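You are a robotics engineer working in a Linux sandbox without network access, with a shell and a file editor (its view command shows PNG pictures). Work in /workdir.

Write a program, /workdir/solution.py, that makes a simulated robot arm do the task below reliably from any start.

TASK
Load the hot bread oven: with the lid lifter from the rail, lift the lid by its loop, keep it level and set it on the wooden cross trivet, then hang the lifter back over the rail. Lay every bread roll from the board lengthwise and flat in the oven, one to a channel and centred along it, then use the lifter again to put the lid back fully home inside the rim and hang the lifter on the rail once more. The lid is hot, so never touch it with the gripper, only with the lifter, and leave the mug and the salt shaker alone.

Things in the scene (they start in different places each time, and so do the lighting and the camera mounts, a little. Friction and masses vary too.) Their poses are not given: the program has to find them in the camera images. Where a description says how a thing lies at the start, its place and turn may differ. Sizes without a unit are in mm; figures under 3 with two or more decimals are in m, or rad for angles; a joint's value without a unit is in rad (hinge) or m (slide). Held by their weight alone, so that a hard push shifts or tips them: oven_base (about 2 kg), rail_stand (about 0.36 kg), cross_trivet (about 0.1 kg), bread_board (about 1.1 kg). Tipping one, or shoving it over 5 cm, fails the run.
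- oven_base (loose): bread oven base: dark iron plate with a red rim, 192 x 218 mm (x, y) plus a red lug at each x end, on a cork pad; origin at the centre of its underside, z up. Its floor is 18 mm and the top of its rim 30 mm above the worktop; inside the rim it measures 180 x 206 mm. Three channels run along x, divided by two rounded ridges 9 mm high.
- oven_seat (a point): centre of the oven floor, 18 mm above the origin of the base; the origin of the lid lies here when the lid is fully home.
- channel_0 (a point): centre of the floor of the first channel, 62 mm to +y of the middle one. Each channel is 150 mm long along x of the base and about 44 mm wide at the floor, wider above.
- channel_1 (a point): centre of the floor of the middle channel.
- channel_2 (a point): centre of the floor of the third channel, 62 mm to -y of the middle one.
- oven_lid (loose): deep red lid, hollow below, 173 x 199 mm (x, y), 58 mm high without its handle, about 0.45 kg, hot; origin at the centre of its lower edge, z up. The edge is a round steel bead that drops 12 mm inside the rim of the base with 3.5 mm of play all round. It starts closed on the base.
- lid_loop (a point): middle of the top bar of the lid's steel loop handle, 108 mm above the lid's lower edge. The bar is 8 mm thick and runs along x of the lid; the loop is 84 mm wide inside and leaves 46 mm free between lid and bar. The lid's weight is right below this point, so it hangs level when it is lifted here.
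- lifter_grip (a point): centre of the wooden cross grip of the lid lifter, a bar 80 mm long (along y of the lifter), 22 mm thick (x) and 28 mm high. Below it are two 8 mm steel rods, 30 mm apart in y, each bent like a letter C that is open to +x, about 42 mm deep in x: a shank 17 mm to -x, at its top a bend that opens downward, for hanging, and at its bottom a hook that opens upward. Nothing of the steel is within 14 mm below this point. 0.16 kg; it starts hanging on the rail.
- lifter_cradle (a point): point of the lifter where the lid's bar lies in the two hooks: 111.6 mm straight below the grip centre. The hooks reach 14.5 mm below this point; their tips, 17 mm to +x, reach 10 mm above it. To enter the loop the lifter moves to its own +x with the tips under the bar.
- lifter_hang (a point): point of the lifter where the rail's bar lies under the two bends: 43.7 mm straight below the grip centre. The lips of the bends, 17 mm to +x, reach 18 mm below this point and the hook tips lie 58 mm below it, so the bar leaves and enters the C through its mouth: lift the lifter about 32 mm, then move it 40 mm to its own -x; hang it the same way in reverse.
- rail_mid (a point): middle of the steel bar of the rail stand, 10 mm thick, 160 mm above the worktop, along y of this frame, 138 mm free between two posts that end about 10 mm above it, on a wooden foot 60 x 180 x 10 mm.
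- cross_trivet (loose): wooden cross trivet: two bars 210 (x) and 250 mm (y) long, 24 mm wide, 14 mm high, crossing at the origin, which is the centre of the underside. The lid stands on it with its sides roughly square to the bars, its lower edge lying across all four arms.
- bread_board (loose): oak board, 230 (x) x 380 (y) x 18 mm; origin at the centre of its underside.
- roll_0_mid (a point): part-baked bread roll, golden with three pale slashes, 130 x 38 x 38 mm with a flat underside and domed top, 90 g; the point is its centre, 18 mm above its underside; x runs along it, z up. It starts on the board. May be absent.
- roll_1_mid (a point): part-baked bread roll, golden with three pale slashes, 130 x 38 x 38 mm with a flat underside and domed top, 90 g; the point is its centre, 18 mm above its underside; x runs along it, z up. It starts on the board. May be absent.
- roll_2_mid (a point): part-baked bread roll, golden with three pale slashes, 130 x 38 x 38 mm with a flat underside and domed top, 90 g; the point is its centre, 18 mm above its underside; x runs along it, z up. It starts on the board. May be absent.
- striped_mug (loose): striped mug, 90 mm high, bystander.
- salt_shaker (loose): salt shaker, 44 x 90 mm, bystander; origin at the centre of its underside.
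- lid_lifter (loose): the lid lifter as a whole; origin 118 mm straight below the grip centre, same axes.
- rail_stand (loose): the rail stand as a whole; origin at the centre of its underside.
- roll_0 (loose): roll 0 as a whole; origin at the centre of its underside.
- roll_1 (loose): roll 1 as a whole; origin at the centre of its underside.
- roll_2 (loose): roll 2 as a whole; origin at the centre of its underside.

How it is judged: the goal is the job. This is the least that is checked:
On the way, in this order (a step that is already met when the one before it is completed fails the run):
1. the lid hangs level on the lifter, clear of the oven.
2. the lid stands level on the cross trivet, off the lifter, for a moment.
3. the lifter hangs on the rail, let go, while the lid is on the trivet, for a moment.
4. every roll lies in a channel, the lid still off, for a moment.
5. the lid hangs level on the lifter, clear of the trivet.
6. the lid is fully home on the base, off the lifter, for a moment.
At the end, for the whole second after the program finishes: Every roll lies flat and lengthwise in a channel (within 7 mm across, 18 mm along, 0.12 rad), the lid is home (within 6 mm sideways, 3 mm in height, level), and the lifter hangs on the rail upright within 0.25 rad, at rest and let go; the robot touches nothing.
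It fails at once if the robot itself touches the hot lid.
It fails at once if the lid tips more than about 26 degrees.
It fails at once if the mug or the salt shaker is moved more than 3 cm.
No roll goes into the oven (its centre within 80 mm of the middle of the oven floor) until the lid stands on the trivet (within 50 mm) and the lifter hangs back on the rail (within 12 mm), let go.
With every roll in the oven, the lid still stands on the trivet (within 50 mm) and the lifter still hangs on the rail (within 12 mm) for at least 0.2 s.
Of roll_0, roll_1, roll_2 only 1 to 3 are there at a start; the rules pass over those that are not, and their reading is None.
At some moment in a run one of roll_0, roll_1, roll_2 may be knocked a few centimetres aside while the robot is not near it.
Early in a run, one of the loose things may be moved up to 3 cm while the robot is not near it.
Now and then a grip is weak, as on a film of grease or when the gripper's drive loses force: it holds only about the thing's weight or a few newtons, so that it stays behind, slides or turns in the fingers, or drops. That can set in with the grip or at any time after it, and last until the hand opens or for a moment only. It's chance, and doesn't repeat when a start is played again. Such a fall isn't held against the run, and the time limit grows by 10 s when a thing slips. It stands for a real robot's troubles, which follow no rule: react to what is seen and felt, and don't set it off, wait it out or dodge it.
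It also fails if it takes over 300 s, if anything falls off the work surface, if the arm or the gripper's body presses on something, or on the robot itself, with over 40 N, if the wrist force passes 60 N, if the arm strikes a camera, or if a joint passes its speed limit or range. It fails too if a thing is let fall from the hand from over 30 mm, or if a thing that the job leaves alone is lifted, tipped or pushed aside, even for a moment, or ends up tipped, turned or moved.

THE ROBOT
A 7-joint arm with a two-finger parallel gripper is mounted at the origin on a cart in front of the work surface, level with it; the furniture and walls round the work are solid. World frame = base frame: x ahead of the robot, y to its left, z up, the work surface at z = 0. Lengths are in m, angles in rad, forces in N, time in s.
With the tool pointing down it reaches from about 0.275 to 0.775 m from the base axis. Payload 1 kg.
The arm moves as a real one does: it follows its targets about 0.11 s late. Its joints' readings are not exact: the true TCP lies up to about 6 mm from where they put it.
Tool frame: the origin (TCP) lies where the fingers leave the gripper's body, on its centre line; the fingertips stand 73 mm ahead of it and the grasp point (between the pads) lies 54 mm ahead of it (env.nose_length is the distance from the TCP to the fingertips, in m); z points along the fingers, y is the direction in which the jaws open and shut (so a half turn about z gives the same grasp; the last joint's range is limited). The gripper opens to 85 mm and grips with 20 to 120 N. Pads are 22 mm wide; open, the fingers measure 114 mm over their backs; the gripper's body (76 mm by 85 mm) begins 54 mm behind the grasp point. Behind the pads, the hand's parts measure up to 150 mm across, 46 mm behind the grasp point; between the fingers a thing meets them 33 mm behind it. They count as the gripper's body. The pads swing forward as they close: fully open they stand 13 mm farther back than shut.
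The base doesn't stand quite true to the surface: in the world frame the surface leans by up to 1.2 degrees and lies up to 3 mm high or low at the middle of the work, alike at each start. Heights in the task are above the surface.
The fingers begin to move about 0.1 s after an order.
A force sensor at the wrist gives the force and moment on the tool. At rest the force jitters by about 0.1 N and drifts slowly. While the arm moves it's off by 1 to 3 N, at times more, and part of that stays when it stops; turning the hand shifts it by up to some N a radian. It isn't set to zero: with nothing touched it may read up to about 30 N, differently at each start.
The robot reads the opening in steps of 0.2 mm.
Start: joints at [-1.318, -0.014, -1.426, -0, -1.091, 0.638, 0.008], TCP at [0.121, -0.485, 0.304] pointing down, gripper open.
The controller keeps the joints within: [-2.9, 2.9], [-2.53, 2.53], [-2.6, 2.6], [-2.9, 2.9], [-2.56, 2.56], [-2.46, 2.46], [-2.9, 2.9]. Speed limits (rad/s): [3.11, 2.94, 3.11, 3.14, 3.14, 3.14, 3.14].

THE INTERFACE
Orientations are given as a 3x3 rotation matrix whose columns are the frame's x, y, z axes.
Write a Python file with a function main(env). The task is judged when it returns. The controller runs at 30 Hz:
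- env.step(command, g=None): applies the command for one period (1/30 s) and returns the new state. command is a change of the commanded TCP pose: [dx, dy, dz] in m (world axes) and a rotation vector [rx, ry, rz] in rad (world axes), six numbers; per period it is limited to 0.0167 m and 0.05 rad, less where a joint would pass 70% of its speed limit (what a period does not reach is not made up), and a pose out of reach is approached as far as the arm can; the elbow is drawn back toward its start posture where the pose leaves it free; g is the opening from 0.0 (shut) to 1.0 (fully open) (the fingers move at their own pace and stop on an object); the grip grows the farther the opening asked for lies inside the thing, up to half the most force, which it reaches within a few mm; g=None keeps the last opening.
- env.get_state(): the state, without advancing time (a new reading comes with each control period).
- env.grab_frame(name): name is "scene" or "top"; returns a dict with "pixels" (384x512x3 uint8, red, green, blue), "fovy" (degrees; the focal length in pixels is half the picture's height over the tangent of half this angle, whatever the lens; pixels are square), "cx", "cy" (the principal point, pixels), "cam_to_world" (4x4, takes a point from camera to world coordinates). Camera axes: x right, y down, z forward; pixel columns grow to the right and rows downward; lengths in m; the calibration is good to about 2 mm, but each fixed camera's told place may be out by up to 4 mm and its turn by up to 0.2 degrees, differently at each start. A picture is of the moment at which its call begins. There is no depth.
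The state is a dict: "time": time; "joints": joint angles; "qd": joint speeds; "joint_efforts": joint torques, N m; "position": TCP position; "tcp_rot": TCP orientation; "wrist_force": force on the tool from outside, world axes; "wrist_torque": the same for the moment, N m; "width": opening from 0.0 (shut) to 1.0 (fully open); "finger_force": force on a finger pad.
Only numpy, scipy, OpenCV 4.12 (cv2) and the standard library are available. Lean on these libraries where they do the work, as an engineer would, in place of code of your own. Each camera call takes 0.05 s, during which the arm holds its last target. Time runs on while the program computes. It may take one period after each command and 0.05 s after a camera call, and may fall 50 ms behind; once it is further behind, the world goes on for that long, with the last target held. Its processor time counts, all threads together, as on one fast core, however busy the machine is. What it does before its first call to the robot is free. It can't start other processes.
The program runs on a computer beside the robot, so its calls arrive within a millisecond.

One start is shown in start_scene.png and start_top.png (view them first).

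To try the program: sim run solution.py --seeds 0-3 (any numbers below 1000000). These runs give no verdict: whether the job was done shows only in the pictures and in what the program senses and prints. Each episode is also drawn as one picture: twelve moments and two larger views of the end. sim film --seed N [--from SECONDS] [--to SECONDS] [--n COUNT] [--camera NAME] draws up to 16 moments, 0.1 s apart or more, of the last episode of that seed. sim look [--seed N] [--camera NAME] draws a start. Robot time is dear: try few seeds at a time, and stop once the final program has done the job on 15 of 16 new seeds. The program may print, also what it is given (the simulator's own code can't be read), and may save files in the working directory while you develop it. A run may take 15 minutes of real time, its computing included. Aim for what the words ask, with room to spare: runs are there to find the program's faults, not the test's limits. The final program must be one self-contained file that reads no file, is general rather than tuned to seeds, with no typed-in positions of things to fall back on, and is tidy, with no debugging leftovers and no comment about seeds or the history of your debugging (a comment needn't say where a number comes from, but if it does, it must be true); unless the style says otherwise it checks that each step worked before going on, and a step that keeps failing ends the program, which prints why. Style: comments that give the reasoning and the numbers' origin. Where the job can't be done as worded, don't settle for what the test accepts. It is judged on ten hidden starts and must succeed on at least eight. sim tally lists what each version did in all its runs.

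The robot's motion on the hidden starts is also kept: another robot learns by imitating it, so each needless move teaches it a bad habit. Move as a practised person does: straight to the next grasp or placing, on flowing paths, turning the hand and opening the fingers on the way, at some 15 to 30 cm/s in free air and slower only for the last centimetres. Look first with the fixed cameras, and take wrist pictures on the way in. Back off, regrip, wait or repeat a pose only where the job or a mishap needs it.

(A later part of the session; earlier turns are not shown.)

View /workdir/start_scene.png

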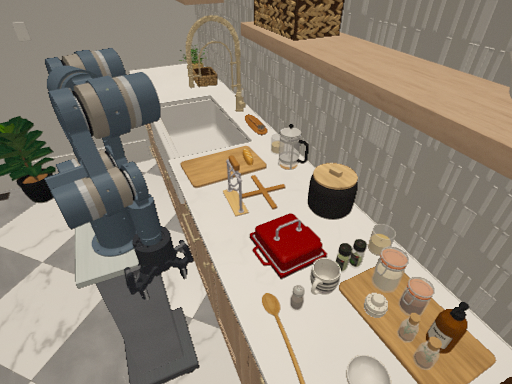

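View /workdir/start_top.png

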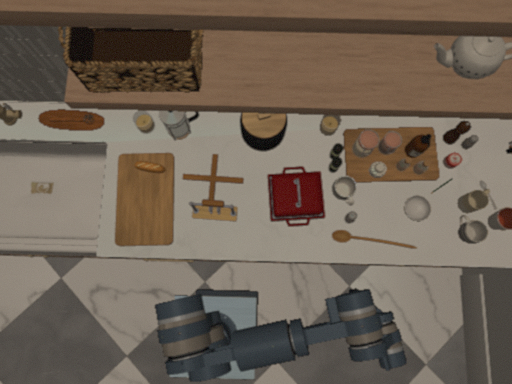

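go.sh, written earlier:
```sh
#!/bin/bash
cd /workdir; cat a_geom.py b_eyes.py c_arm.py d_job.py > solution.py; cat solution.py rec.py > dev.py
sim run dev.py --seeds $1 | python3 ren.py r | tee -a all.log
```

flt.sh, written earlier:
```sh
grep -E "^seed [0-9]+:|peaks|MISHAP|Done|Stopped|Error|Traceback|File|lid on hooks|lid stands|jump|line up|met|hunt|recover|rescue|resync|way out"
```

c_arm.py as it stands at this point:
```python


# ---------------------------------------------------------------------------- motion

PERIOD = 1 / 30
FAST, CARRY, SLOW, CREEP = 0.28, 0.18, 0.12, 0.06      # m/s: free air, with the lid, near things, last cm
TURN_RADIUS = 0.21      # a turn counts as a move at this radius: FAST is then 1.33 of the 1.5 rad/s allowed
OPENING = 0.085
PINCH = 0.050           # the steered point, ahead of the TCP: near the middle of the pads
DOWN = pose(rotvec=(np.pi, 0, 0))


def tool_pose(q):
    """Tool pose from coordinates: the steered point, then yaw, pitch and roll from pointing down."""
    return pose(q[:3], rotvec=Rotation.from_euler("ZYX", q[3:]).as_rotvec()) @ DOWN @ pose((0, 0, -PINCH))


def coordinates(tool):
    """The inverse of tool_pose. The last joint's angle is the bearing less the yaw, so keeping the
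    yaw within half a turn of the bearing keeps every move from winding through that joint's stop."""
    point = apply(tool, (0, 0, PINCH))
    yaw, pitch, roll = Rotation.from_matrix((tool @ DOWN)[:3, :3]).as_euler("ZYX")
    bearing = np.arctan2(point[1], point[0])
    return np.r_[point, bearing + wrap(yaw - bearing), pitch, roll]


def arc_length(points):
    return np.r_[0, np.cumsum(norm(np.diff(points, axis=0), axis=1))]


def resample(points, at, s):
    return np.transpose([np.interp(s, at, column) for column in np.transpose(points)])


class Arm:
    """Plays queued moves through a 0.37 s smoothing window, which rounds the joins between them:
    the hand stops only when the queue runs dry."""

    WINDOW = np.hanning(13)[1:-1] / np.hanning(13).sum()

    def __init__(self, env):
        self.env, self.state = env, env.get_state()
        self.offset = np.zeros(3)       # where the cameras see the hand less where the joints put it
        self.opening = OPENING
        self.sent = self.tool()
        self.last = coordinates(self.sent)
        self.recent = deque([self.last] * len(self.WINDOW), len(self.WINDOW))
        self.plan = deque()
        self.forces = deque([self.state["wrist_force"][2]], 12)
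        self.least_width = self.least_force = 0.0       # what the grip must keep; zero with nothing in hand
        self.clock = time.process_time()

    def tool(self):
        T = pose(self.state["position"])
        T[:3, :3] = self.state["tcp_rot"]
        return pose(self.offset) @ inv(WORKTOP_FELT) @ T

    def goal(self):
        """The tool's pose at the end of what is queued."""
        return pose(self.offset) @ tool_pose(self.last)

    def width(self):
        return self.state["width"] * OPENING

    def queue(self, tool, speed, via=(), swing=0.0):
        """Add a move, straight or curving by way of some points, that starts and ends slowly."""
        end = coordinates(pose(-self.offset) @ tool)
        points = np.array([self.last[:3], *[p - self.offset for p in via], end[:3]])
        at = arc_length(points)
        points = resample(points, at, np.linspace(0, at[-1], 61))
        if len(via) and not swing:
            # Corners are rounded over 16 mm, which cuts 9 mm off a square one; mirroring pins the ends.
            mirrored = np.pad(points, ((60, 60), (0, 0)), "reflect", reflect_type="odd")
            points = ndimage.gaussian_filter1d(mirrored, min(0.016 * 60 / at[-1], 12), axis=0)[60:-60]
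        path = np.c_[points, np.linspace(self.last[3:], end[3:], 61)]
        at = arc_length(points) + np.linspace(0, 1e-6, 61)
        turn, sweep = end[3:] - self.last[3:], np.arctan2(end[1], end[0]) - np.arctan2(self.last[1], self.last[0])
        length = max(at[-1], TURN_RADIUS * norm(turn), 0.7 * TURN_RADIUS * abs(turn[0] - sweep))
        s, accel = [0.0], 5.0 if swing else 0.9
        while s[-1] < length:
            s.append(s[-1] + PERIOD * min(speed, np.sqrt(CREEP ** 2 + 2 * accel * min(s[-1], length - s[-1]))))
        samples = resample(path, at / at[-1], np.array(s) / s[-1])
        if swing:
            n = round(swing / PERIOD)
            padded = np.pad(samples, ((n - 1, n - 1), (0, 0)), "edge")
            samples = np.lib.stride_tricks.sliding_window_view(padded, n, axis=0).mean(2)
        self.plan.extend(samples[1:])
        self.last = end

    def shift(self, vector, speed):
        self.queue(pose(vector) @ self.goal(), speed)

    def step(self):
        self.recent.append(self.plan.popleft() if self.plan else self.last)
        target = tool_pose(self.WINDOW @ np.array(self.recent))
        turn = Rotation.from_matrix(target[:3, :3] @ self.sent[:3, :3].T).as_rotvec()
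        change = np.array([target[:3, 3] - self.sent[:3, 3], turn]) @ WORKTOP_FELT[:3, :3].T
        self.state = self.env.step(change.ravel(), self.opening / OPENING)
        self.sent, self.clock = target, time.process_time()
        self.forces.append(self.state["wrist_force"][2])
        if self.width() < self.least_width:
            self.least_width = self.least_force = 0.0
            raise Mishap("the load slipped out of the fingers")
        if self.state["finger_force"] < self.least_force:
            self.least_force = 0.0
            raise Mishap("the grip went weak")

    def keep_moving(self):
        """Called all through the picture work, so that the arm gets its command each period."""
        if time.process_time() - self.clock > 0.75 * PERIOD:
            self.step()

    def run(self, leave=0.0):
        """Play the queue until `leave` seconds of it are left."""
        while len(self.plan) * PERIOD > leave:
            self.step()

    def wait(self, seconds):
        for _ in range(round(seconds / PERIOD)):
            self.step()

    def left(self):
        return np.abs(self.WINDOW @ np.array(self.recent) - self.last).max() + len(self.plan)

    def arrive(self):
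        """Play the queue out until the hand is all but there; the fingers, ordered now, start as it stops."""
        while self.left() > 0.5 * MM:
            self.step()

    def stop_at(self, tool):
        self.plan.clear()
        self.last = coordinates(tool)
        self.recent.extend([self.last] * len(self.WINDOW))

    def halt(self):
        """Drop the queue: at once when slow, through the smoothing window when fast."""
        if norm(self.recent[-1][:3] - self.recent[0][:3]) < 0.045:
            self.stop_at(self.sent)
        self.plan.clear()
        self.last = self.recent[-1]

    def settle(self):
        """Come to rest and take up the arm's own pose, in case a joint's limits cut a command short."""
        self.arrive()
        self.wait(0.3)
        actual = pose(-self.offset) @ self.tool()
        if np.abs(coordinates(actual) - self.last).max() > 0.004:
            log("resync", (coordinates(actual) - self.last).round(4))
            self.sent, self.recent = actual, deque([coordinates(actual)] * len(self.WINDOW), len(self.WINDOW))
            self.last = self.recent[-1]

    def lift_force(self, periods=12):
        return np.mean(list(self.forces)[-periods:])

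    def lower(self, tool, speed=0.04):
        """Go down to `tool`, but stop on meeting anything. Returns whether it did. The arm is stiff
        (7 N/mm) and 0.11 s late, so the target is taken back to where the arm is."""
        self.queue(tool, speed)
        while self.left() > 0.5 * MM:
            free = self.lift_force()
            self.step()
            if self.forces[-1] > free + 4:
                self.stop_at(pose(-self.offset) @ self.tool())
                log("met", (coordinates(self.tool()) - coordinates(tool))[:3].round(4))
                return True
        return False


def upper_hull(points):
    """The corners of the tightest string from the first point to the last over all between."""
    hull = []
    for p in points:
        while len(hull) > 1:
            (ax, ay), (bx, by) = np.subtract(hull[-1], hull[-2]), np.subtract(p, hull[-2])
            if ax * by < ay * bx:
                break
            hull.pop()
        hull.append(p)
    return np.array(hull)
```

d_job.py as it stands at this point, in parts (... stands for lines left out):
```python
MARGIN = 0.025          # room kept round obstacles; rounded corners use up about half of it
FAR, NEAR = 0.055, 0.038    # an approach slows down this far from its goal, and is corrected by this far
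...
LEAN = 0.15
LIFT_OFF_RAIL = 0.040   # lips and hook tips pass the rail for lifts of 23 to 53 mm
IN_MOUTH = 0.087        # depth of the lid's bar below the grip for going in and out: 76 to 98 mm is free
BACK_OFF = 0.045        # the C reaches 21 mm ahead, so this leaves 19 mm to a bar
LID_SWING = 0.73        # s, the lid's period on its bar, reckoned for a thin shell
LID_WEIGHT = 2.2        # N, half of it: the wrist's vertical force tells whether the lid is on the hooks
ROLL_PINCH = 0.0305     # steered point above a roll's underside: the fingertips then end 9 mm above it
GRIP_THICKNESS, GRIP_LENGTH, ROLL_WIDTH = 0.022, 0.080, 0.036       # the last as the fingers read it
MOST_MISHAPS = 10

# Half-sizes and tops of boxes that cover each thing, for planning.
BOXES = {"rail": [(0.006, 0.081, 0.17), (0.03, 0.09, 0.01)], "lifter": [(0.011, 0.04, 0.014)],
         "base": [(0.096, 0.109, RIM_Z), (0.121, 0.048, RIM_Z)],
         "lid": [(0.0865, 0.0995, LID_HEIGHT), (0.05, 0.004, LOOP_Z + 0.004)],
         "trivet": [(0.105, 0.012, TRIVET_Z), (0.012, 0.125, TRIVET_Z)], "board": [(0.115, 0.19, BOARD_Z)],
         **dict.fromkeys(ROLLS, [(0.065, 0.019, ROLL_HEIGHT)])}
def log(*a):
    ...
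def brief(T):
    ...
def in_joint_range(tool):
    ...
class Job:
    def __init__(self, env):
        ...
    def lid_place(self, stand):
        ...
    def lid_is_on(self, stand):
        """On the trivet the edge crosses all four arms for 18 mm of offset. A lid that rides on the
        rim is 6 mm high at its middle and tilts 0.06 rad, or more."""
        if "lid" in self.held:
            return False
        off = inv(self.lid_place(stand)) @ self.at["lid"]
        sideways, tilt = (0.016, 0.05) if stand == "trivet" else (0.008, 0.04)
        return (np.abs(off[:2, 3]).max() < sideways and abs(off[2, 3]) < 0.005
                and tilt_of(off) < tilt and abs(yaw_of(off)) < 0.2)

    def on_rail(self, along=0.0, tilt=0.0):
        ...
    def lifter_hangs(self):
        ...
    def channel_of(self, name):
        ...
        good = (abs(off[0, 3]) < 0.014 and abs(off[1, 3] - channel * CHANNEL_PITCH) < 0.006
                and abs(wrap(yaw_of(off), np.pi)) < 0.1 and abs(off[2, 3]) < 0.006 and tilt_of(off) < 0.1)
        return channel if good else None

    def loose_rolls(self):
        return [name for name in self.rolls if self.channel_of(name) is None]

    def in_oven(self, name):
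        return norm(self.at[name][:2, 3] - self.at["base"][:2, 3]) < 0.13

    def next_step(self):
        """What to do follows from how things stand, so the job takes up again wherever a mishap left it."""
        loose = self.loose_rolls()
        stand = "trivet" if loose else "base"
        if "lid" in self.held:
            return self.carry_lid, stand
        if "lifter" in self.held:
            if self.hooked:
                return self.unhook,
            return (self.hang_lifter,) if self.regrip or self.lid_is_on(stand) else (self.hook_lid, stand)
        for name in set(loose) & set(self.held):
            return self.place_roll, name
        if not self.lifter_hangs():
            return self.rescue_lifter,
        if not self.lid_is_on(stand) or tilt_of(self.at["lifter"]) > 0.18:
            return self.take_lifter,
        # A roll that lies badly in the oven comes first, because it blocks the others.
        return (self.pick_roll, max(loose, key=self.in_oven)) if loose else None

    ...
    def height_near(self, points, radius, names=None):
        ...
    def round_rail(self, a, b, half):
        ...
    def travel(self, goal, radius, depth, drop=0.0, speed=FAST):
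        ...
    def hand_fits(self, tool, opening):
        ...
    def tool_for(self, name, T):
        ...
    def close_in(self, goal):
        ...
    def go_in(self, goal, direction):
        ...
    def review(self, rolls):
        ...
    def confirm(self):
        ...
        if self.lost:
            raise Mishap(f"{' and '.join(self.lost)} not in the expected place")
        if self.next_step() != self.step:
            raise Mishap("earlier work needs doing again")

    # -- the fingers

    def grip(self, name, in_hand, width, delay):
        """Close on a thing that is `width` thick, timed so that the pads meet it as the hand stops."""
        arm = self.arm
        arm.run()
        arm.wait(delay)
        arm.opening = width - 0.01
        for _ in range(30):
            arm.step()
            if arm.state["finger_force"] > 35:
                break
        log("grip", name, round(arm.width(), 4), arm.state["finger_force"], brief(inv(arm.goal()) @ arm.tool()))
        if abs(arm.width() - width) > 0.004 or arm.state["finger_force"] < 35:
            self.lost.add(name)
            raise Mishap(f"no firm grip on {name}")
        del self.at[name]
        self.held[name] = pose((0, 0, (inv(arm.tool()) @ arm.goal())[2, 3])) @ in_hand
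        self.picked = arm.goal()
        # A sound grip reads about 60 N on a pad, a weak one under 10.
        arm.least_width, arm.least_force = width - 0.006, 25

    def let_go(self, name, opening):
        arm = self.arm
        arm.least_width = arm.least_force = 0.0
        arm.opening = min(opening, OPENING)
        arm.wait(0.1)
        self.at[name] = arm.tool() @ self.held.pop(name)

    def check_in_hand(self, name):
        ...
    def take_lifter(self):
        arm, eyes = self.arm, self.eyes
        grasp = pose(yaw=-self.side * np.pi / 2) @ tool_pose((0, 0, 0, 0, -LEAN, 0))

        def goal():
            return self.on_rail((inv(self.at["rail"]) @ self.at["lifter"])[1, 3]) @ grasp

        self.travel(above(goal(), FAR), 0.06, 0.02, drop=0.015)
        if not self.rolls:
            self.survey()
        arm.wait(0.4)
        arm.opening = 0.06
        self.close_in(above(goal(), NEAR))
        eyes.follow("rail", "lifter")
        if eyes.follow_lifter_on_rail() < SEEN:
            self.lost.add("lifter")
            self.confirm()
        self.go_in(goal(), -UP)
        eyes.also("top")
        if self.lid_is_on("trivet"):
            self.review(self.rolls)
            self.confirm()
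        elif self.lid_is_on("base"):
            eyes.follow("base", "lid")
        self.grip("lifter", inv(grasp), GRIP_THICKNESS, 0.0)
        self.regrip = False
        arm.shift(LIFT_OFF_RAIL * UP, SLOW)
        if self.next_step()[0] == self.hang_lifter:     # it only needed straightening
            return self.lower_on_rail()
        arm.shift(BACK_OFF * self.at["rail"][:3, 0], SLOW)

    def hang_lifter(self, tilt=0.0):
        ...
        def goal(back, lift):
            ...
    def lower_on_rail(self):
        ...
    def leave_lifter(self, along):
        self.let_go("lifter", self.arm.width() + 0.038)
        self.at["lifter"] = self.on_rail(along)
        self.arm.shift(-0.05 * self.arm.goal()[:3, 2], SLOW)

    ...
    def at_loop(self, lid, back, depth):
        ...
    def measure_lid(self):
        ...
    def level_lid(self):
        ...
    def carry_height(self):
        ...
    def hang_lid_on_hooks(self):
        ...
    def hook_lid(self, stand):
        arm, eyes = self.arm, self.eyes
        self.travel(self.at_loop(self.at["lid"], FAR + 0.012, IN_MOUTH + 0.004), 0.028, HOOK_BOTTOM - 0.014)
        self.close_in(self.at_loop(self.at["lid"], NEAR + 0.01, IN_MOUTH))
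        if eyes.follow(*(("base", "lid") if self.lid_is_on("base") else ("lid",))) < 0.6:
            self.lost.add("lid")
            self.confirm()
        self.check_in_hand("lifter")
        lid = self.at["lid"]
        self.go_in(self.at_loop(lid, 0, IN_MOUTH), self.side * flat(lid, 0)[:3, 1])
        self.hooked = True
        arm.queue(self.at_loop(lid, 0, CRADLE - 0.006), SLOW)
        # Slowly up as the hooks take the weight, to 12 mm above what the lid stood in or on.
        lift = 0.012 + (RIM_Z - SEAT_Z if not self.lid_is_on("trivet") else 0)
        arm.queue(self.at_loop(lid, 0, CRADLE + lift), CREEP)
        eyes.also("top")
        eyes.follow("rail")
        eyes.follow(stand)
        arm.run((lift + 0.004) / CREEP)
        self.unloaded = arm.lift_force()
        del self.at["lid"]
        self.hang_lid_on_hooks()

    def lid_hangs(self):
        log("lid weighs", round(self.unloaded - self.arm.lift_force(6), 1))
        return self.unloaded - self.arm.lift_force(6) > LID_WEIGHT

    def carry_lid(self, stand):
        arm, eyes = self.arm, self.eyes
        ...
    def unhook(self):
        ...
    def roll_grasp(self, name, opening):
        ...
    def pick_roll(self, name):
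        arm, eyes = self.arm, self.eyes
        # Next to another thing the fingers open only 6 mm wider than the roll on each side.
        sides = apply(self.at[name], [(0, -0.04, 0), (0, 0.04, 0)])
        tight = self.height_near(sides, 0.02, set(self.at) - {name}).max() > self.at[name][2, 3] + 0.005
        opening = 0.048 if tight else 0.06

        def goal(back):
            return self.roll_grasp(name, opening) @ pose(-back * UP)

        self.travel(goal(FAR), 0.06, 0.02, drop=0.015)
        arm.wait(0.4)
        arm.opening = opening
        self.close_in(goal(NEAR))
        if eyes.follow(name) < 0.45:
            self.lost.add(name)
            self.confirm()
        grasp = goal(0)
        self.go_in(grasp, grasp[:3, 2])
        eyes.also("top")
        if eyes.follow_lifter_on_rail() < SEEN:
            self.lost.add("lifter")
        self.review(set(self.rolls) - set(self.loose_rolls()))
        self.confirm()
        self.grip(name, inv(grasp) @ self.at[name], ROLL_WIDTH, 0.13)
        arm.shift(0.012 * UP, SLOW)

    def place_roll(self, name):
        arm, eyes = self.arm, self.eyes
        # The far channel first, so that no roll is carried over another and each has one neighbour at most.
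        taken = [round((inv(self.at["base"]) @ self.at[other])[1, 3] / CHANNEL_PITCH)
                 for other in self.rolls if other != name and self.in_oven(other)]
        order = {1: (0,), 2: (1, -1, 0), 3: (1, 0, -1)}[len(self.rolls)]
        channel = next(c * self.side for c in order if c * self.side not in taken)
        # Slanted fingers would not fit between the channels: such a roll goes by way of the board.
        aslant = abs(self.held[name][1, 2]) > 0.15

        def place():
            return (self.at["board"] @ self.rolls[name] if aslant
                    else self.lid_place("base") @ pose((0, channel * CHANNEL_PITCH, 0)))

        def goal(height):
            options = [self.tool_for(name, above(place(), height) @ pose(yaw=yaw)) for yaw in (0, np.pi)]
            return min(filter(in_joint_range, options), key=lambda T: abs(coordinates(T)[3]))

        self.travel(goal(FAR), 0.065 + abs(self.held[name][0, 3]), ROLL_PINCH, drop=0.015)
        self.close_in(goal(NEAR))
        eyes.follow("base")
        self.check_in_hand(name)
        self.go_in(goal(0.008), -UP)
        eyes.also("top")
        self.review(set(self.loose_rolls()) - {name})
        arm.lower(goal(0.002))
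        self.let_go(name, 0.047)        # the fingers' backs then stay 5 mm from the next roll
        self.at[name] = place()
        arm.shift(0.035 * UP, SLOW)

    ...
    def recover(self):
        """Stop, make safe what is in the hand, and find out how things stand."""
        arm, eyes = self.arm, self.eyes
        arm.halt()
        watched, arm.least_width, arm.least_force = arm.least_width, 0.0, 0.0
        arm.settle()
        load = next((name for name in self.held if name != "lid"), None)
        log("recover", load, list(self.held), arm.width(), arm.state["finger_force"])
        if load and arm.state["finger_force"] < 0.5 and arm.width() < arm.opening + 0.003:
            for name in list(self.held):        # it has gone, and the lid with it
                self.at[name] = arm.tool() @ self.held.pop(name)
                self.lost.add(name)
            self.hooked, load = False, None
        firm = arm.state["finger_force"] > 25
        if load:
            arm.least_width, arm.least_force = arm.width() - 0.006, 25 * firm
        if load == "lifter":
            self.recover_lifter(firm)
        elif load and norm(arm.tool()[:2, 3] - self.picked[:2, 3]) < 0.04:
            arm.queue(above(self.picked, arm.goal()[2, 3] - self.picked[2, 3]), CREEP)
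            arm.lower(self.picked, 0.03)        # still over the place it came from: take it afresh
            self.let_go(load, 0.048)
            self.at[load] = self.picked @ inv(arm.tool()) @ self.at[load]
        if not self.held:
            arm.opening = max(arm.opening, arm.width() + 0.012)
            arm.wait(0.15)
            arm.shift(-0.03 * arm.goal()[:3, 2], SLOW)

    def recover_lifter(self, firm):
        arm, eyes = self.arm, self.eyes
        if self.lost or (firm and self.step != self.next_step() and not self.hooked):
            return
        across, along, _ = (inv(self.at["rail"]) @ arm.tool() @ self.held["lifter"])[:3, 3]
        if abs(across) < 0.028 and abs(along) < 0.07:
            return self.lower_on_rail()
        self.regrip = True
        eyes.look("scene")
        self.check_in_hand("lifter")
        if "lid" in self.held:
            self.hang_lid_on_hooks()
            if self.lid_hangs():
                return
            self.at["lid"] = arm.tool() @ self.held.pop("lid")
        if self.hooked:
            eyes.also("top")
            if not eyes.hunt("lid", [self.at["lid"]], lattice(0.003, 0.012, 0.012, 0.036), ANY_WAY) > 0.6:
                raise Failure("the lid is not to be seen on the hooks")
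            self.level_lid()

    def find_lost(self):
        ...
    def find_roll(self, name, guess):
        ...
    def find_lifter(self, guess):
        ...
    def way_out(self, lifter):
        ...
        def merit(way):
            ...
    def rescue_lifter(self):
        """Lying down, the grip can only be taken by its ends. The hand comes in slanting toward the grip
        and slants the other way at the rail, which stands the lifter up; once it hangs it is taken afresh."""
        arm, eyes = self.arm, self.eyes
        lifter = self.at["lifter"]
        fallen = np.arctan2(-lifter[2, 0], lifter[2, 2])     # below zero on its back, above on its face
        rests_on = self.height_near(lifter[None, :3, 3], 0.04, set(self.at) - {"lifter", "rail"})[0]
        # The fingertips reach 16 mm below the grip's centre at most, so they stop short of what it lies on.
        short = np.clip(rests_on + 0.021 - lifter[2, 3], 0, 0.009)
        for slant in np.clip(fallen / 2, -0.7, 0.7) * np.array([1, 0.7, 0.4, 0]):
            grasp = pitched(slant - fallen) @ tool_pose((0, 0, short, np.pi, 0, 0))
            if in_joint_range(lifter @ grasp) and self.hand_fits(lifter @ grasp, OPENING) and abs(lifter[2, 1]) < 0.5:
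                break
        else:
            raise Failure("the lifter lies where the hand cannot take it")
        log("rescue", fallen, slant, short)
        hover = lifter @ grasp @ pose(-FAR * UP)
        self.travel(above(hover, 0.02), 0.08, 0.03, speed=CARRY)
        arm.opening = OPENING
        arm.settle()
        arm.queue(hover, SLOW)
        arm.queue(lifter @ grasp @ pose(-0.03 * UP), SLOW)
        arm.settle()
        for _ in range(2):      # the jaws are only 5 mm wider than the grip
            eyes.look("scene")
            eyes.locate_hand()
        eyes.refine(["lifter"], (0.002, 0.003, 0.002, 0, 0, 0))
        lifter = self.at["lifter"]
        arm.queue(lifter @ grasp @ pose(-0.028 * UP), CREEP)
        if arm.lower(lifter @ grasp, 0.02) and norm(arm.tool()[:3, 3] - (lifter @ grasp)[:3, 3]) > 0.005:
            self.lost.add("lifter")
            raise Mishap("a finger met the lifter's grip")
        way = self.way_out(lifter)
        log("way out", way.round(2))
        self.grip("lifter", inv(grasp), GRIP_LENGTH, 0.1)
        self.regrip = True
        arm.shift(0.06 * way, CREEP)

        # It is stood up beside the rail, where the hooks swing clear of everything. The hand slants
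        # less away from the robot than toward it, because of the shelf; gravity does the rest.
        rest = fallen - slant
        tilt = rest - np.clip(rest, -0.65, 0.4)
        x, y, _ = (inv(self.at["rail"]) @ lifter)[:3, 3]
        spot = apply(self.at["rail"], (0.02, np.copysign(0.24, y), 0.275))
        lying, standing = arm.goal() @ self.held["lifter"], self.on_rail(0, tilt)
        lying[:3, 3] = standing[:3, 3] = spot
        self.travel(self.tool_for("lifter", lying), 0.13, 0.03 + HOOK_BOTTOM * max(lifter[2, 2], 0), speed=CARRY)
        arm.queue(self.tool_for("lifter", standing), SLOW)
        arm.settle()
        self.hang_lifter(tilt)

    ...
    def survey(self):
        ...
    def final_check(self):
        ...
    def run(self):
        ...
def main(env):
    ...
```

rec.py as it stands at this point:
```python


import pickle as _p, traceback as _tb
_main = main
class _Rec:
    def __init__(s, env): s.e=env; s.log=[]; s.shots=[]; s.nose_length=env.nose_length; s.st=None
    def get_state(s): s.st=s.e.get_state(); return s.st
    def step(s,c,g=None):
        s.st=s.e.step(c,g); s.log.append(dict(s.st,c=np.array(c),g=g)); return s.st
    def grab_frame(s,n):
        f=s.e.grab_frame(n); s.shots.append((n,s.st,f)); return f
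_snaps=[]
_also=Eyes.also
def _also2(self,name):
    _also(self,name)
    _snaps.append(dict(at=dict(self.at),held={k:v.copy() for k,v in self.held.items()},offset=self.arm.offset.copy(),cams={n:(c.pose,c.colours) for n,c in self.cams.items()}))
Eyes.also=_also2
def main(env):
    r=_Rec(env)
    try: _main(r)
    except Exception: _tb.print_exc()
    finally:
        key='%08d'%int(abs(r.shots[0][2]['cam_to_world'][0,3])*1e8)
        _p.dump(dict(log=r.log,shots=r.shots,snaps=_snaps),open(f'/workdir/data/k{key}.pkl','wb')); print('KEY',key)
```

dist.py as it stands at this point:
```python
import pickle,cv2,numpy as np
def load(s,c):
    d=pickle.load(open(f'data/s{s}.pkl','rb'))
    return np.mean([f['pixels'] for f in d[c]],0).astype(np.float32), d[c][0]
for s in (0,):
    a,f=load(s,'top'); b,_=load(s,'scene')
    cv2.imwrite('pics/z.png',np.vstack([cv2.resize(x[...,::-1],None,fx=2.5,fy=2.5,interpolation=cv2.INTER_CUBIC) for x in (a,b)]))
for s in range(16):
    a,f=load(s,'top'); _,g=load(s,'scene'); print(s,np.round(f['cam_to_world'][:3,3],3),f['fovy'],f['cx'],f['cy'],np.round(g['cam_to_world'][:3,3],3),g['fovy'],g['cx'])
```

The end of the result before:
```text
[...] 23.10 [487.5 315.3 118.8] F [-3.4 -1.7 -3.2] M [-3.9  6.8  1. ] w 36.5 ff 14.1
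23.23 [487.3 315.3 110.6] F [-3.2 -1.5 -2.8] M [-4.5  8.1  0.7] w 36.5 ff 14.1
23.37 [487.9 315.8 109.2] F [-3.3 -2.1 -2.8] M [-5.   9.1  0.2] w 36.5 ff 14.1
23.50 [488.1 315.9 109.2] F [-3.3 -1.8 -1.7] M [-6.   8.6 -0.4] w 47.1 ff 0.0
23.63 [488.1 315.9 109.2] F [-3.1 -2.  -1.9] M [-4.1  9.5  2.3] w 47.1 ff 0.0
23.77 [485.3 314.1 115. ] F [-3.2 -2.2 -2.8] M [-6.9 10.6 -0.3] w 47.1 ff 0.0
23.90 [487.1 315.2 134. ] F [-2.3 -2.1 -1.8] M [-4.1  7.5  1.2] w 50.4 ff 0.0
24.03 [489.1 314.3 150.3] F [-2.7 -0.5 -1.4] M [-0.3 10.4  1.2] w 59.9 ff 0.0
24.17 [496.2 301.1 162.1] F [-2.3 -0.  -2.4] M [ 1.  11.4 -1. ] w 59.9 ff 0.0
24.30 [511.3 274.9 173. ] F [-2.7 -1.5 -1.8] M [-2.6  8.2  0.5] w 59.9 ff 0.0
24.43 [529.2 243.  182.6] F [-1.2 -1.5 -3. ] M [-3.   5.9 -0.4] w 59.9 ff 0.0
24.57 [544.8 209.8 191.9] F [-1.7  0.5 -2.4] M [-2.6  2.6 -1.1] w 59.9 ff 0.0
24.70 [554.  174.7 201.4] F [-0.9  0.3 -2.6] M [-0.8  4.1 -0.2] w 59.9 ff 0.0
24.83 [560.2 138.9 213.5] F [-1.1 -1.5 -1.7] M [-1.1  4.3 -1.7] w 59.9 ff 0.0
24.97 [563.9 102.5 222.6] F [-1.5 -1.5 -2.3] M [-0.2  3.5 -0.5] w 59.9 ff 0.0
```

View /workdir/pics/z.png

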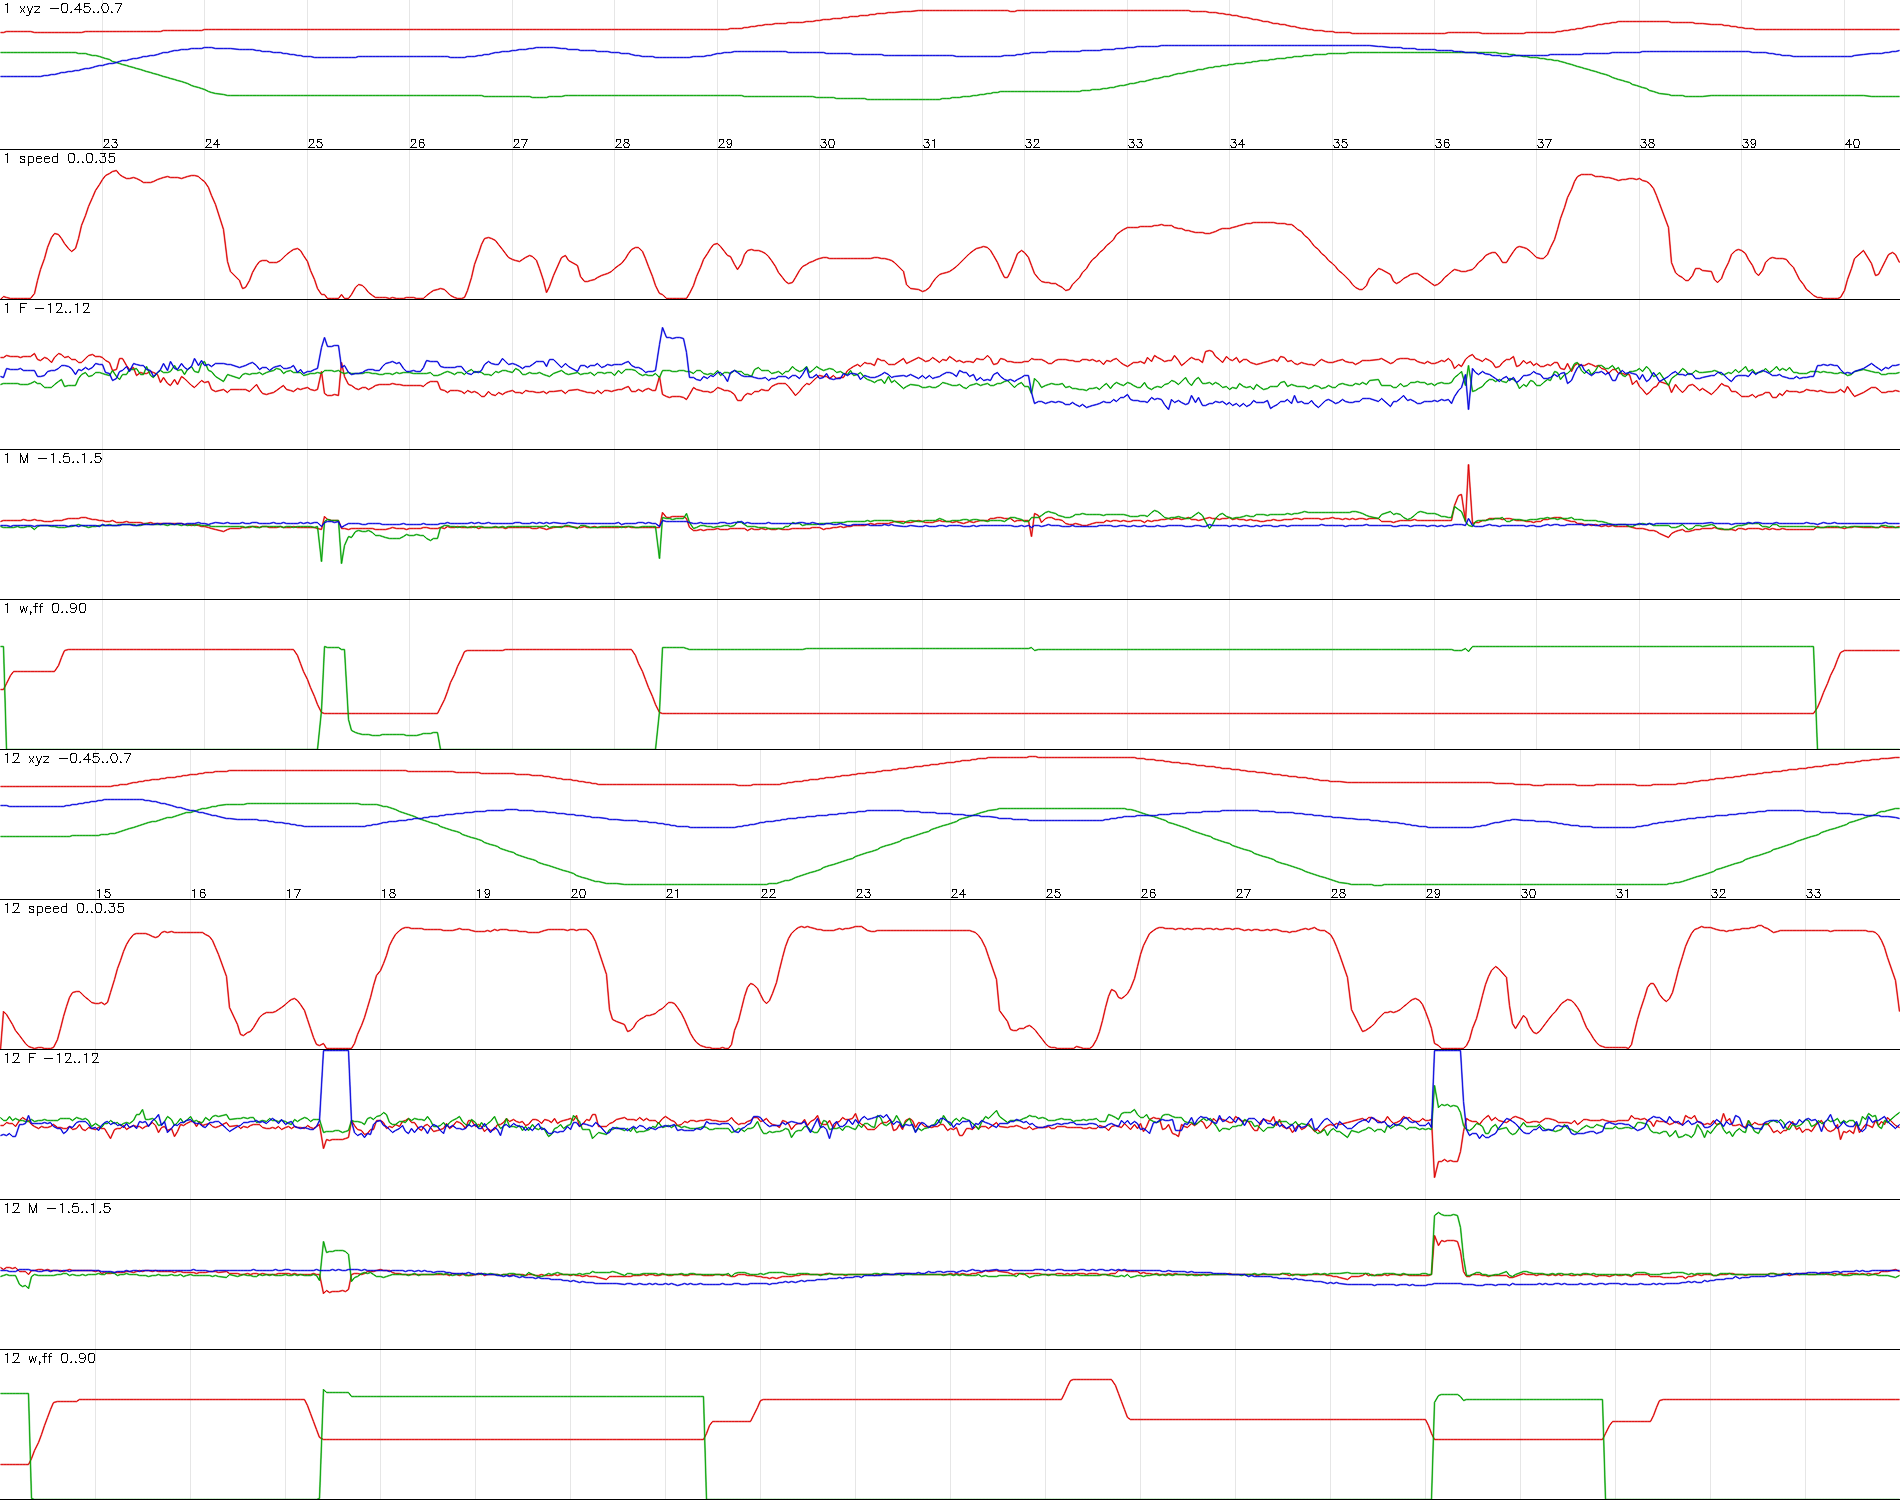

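```bash
cd /workdir; export OMP_NUM_THREADS=1; python3 - <<'E'
s=open('c_arm.py').read()
def rep(a,b):
    global s
    assert s.count(a)==1,(s.count(a),a)
    s=s.replace(a,b)
rep("via=(), swing=0.0):","via=(), swing=0.0, through=False):")
rep('''        s, accel = [0.0], 5.0 if swing else 0.9
        while s[-1] < length:
            s.append(s[-1] + PERIOD * min(speed, np.sqrt(CREEP ** 2 + 2 * accel * min(s[-1], length - s[-1]))))
''','''        s, accel = [0.0], 5.0 if swing else 0.9
        entry, self.pace = self.pace if self.plan else CREEP, speed if through else CREEP
        while s[-1] < length:
            squares = speed ** 2, entry ** 2 + 2 * accel * s[-1], self.pace ** 2 + 2 * accel * (length - s[-1])
            s.append(s[-1] + PERIOD * np.sqrt(min(squares)))
''')
rep("        self.plan = deque()\n","        self.plan, self.pace = deque(), CREEP\n")
rep('''    def shift(self, vector, speed):
        self.queue(pose(vector) @ self.goal(), speed)''','''    def shift(self, vector, speed, through=False):
        self.queue(pose(vector) @ self.goal(), speed, through=through)''')
rep("def lower(self, tool, speed=0.04):","def lower(self, tool, speed=0.04, force=4):")
rep('''        while self.left() > 0.5 * MM:
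            free = self.lift_force()
            self.step()
            if self.forces[-1] > free + 4:''','''        while self.left() > 0.5 * MM:
            free = self.lift_force()
            self.step()
            if self.forces[-1] > free + force:''')
open('c_arm.py','w').write(s)

s=open('d_job.py').read()
rep('''        sideways, tilt = (0.016, 0.05) if stand == "trivet" else (0.008, 0.04)
        return (np.abs(off[:2, 3]).max() < sideways and abs(off[2, 3]) < 0.005
                and tilt_of(off) < tilt and abs(yaw_of(off)) < 0.2)''','''        sideways, high, tilt = (0.016, 0.008, 0.05) if stand == "trivet" else (0.009, 0.005, 0.04)
        return (np.abs(off[:2, 3]).max() < sideways and -0.009 < off[2, 3] < high
                and tilt_of(off) < tilt and abs(yaw_of(off)) < 0.2)''')
i=s.index('    def grip(self'); j=s.index('    def let_go')
s=s[:i]+'''    def grip(self, name, in_hand, width, delay, lift, speed=SLOW):
        """Close on a thing that is `width` thick and lift it. Both the fingers and the arm answer late,
        so the closing is ordered before the hand stops and the lift just before the pads meet the thing."""
        arm = self.arm
        arm.run()
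        arm.wait(delay)
        arm.opening, self.picked = width - 0.01, arm.goal()
        for _ in range(20):
            arm.step()
            if arm.width() < width + 0.003:
                break
        arm.shift(lift, speed, through=name in self.rolls)
        for _ in range(5):
            if arm.state["finger_force"] < 35:
                arm.step()
        log("grip", name, round(arm.width(), 4), arm.state["finger_force"], brief(inv(self.picked) @ arm.tool()))
        if abs(arm.width() - width) > 0.004 or arm.state["finger_force"] < 1:
            self.lost.add(name)
            raise Mishap(f"the fingers did not close on {name}")
        del self.at[name]
        self.held[name] = pose((0, 0, (inv(arm.tool()) @ self.picked)[2, 3])) @ in_hand
        arm.least_width, arm.least_force = width - 0.006, FIRM

'''+s[j:]
rep("MOST_MISHAPS = 10\n","FIRM = 25               # N on a pad: sound grips read about 60, weak ones 5 to 15\nMOST_MISHAPS = 10\n")
rep('''        self.grip("lifter", inv(grasp), GRIP_THICKNESS, 0.0)
        self.regrip = False
        arm.shift(LIFT_OFF_RAIL * UP, SLOW)
        if self.next_step()[0] == self.hang_lifter:     # it only needed straightening
            return self.lower_on_rail()
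        arm.shift(BACK_OFF * self.at["rail"][:3, 0], SLOW)
''','''        needed = not self.lid_is_on(self.lid_stand())     # or else it hangs askew and only needs straightening
        self.grip("lifter", inv(grasp), GRIP_THICKNESS, 0.03, (LIFT_OFF_RAIL if needed else 0.008) * UP)
        self.regrip = False
        if not needed:
            return self.lower_on_rail()
        arm.shift(BACK_OFF * self.at["rail"][:3, 0], SLOW)
''')
rep('''        loose = self.loose_rolls()
        stand = "trivet" if loose else "base"
''','''        loose, stand = self.loose_rolls(), self.lid_stand()
''')
rep('''    def in_oven(self''','''    def lid_stand(self):
        """Where the lid belongs for now."""
        return "trivet" if self.loose_rolls() else "base"

    def in_oven(self''')
rep("self.arm.shift(-0.05 * self.arm.goal()[:3, 2], SLOW)","self.arm.shift(-0.05 * self.arm.goal()[:3, 2], SLOW, through=True)")
rep("        arm.shift(0.035 * UP, SLOW)\n","        arm.shift(0.035 * UP, SLOW, through=True)\n")
rep('''        self.go_in(grasp, grasp[:3, 2])
''','''        self.go_in(goal(0.03) if tight else grasp, grasp[:3, 2])
''')
rep('''        self.grip(name, inv(grasp) @ self.at[name], ROLL_WIDTH, 0.13)
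        arm.shift(0.012 * UP, SLOW)
''','''        if tight and arm.lower(grasp, 0.03, 8):     # a finger has met something; a shallower hold will do
            short = (inv(arm.goal()) @ grasp)[2, 3]
            if short > 0.014:
                self.lost.add(name)
                raise Mishap(f"the fingers cannot get down beside {name}")
            grasp = goal(short)
        self.grip(name, inv(grasp) @ self.at[name], ROLL_WIDTH, 0.13, 0.014 * UP)
''')
rep('''        self.close_in(goal(NEAR))
        eyes.follow("base")
''','''        # A grip that weakens at the start is taken afresh. Later on, stopping would only keep the
        # roll in the air longer, so it goes on and is measured in the fingers before it is laid down.
        arm.wait(0.55)
        arm.least_force = 0.0
        self.close_in(goal(NEAR))
        eyes.follow("base")
''')
rep('''        self.grip("lifter", inv(grasp), GRIP_LENGTH, 0.1)
        self.regrip = True
        arm.shift(0.06 * way, CREEP)
''','''        self.regrip = True
        self.grip("lifter", inv(grasp), GRIP_LENGTH, 0.1, 0.06 * way, CREEP)
''')
rep('''        eyes.follow(stand)
        arm.run((lift''','''        eyes.follow(stand)
        if stand == "base":
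            self.review(self.rolls)
            self.confirm_hooking()
        arm.run((lift''')
rep('''    def lid_hangs(self):''','''    def confirm_hooking(self):
        if self.lost or self.loose_rolls():
            raise Mishap("a roll has moved in the oven")

    def lid_hangs(self):''')
rep('''firm = arm.state["finger_force"] > 25''','''firm = arm.state["finger_force"] > FIRM''')
rep("25 * firm","FIRM * firm")
open('d_job.py','w').write(s)

s=open('rec.py').read()
rep("        s.st=s.e.step(c,g);","""        plan=s.plan
        if plan:
            ff=s.st['finger_force']
            if ff>30 and not s.closed: s.closed=True; s.n+=1; s.t0=s.st['time']; s.w=s.st['width']
            if ff==0 and g>s.w: s.closed=False
            if s.n==plan[0] and s.closed and s.st['time']>s.t0+plan[1]:
                if s.k==0: print('%.2f INDUCE'%s.st['time'],plan,np.round(s.st['position'],3))
                if s.k<plan[2]: g=s.w+.045
                s.k+=1
        s.st=s.e.step(c,g);""")
rep("s.st=None\n","s.st=None; s.plan=None; s.closed=False; s.n=0; s.k=0; s.w=0\n")
rep("s.shots.append((n,s.st,f)); return f","""s.shots.append((n,s.st,f))
        if len(s.shots)==1: s.plan=_p.load(open('/workdir/induce.pkl','rb')).get(round(float(f['cam_to_world'][0,3]),6))
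        return f""")
open('rec.py','w').write(s)
E
cat > ind.py <<'E'
import pickle,sys
P={}
for a in sys.argv[1:]:
    s,n,t,k=a.split(':'); d=pickle.load(open(f'data/s{s}.pkl','rb'))
    P[round(float(d['scene'][0]['cam_to_world'][0,3]),6)]=(int(n),float(t),int(k))
pickle.dump(P,open('induce.pkl','wb'))
E
sed -i 's/MISHAP|/MISHAP|INDUCE|/' flt.sh
python3 ind.py 1:1:5.9:8 3:1:1.9:8 5:2:1.5:8 7:1:4.6:8; time ./go.sh 1,3,5,7 > last.log; sh flt.sh < last.log
```

```text
seed 1: ran (17.77 s)
  peaks (forces smoothed over 0.04 s; joint_speed as a share of its limit): {'wrist_N': 5.99, 'joint_speed': 0.61}
    9.63 INDUCE (1, 5.9, 8) [0.619 0.129 0.326]
    9.77 MISHAP the grip went weak
    10.33 recover lifter ['lifter', 'lid'] 0.012027400468384075 0.0
    13.77 hunt lid -5375.1 0.91 [633, 108, 14, -10, 184, 22]
    14.17 hunt lid -5374.9 0.91 [633, 108, 14, -9, 184, 22]
    15.47 hunt grip -45.8 0.4 [804, 32, 206, 166, 216, 1860]
    15.63 hunt grip -110.4 0.55 [868, 48, 25, 90, 157, 1932]
    16.17 hunt lifter -106.1 0.53 [871, 49, 24, -1475, 1151, 1372]
    16.30 hunt lifter -93.7 0.32 [872, 49, 23, -2456, 1850, 452]
    16.47 hunt lifter -98.5 0.46 [871, 48, 23, -1567, 1237, 1314]
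    16.47 == rescue_lifter
    Stopped: the lifter lies where the hand cannot take it
seed 3: ran (66.38 s, 0.07 s of it while the program computed)
  peaks (forces smoothed over 0.04 s; joint_speed as a share of its limit): {'wrist_N': 28.99, 'joint_speed': 0.59}
    0.20 jump ['lifter'] [0.001 0.024 0.   ] -91.3 -25.1
    5.83 INDUCE (1, 1.9, 8) [ 0.492 -0.135  0.283]
    5.97 MISHAP the grip went weak
    6.57 recover lifter ['lifter'] 0.012027400468384075 0.0
    10.50 hunt grip -105.9 0.48 [479, -195, 95, -46, 30, -1227]
    10.63 hunt grip -106.6 0.48 [480, -195, 95, -59, 51, -1252]
    11.00 hunt lifter -167.7 0.75 [481, -198, 97, 477, 674, -1193]
    11.20 hunt lifter -149.0 0.62 [480, -199, 97, 538, 735, -1161]
    11.40 hunt lifter -108.4 0.37 [479, -199, 99, 765, 990, -1008]
    11.40 == rescue_lifter
    11.40 rescue 0.7744913306295113 0.3872456653147556 7.979947900307871e-05
    17.67 way out [0. 0. 1.]
    27.52 jump ['lifter'] [ 0.001 -0.    -0.009] -35.8 -24.1
    38.98 lid on hooks 0.93 [3, 4, -1, 15, -7, -36] bar [ 2.   2.1 -1.1]
    41.70 lid stands 0.92 [-3, 1, -3, -14, 2, 49]
    44.97 jump ('roll0',) [-0.044  0.     0.   ] -5.3 5.3
    45.03 line up [-0.043 -0.001 -0.038 -0.     0.     0.   ]
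    59.92 lid on hooks 0.93 [3, 3, 0, -3, -15, -42] bar [ 1.5  2.9 -0.1]
    62.97 lid stands 0.9 [0, -1, -1, -9, -2, 18]
    64.95 lid stands 0.88 [-1, -1, 1, -8, -1, 0]
    Done: the rolls are in the oven, the lid is home and the lifter hangs on the rail.
seed 5: ran (50.19 s, 0.06 s of it while the program computed)
  peaks (forces smoothed over 0.04 s; joint_speed as a share of its limit): {'wrist_N': 22.6, 'joint_speed': 0.59}
    0.23 jump ['lifter'] [-0.    -0.012 -0.   ] -81.4 -35.2
    10.80 lid on hooks 0.93 [-2, 2, -2, 3, 6, -2] bar [-1.1  1.6 -2.3]
    13.52 lid stands 0.91 [1, 0, -1, -14, 5, -3]
    18.37 MISHAP the grip went weak
    18.67 recover roll0 ['roll0'] 0.036504215456674476 15.884532630443573
    24.45 jump ['roll0'] [-0.012  0.002 -0.   ] -83.1 -55.4
    24.52 line up [ 0.009 -0.001 -0.029 -0.    -0.012  0.   ]
    27.75 jump ('roll0',) [ 0.02  -0.004  0.   ] -559.4 -403.9
    27.97 MISHAP earlier work needs doing again
    28.27 recover None [] 0.05992599531615925 0.0
    43.87 lid on hooks 0.92 [-1, -1, 1, -18, 1, -6] bar [-0.7  1.1  0.9]
    46.78 lid stands 0.89 [-1, -3, 3, -9, -5, -12]
    48.83 lid stands 0.88 [0, 2, 1, -5, -3, 1]
    Done: the rolls are in the oven, the lid is home and the lifter hangs on the rail.
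seed 7: ran (15.47 s)
  peaks (forces smoothed over 0.04 s; joint_speed as a share of its limit): {'wrist_N': 6.75, 'joint_speed': 0.58}
    0.20 jump ['lifter'] [ 0.002 -0.016 -0.   ] -94.8 3.0
    8.40 INDUCE (1, 4.6, 8) [ 0.518 -0.293  0.322]
    8.53 MISHAP the grip went weak
    9.10 recover lifter ['lifter', 'lid'] 0.012027400468384075 0.0
    12.47 hunt lid -2994.8 0.91 [560, -277, 24, -106, 173, -65]
    12.73 hunt lid -2982.9 0.89 [561, -277, 23, -102, 159, -61]
    13.50 hunt grip -177.4 0.74 [774, -286, 21, -101, 48, -1057]
    13.57 hunt grip -177.5 0.73 [774, -287, 20, -123, 79, -1053]
    13.87 hunt lifter -198.1 0.62 [774, -286, 21, 827, 1388, -745]
    14.00 hunt lifter -163.5 0.48 [774, -286, 22, 758, 1217, -793]
    14.17 hunt lifter -157.3 0.49 [776, -285, 20, 642, 1010, -867]
    14.17 == rescue_lifter
    Stopped: the lifter lies where the hand cannot take it

real	3m9.349s
user	0m0.105s
sys	0m0.044s
```

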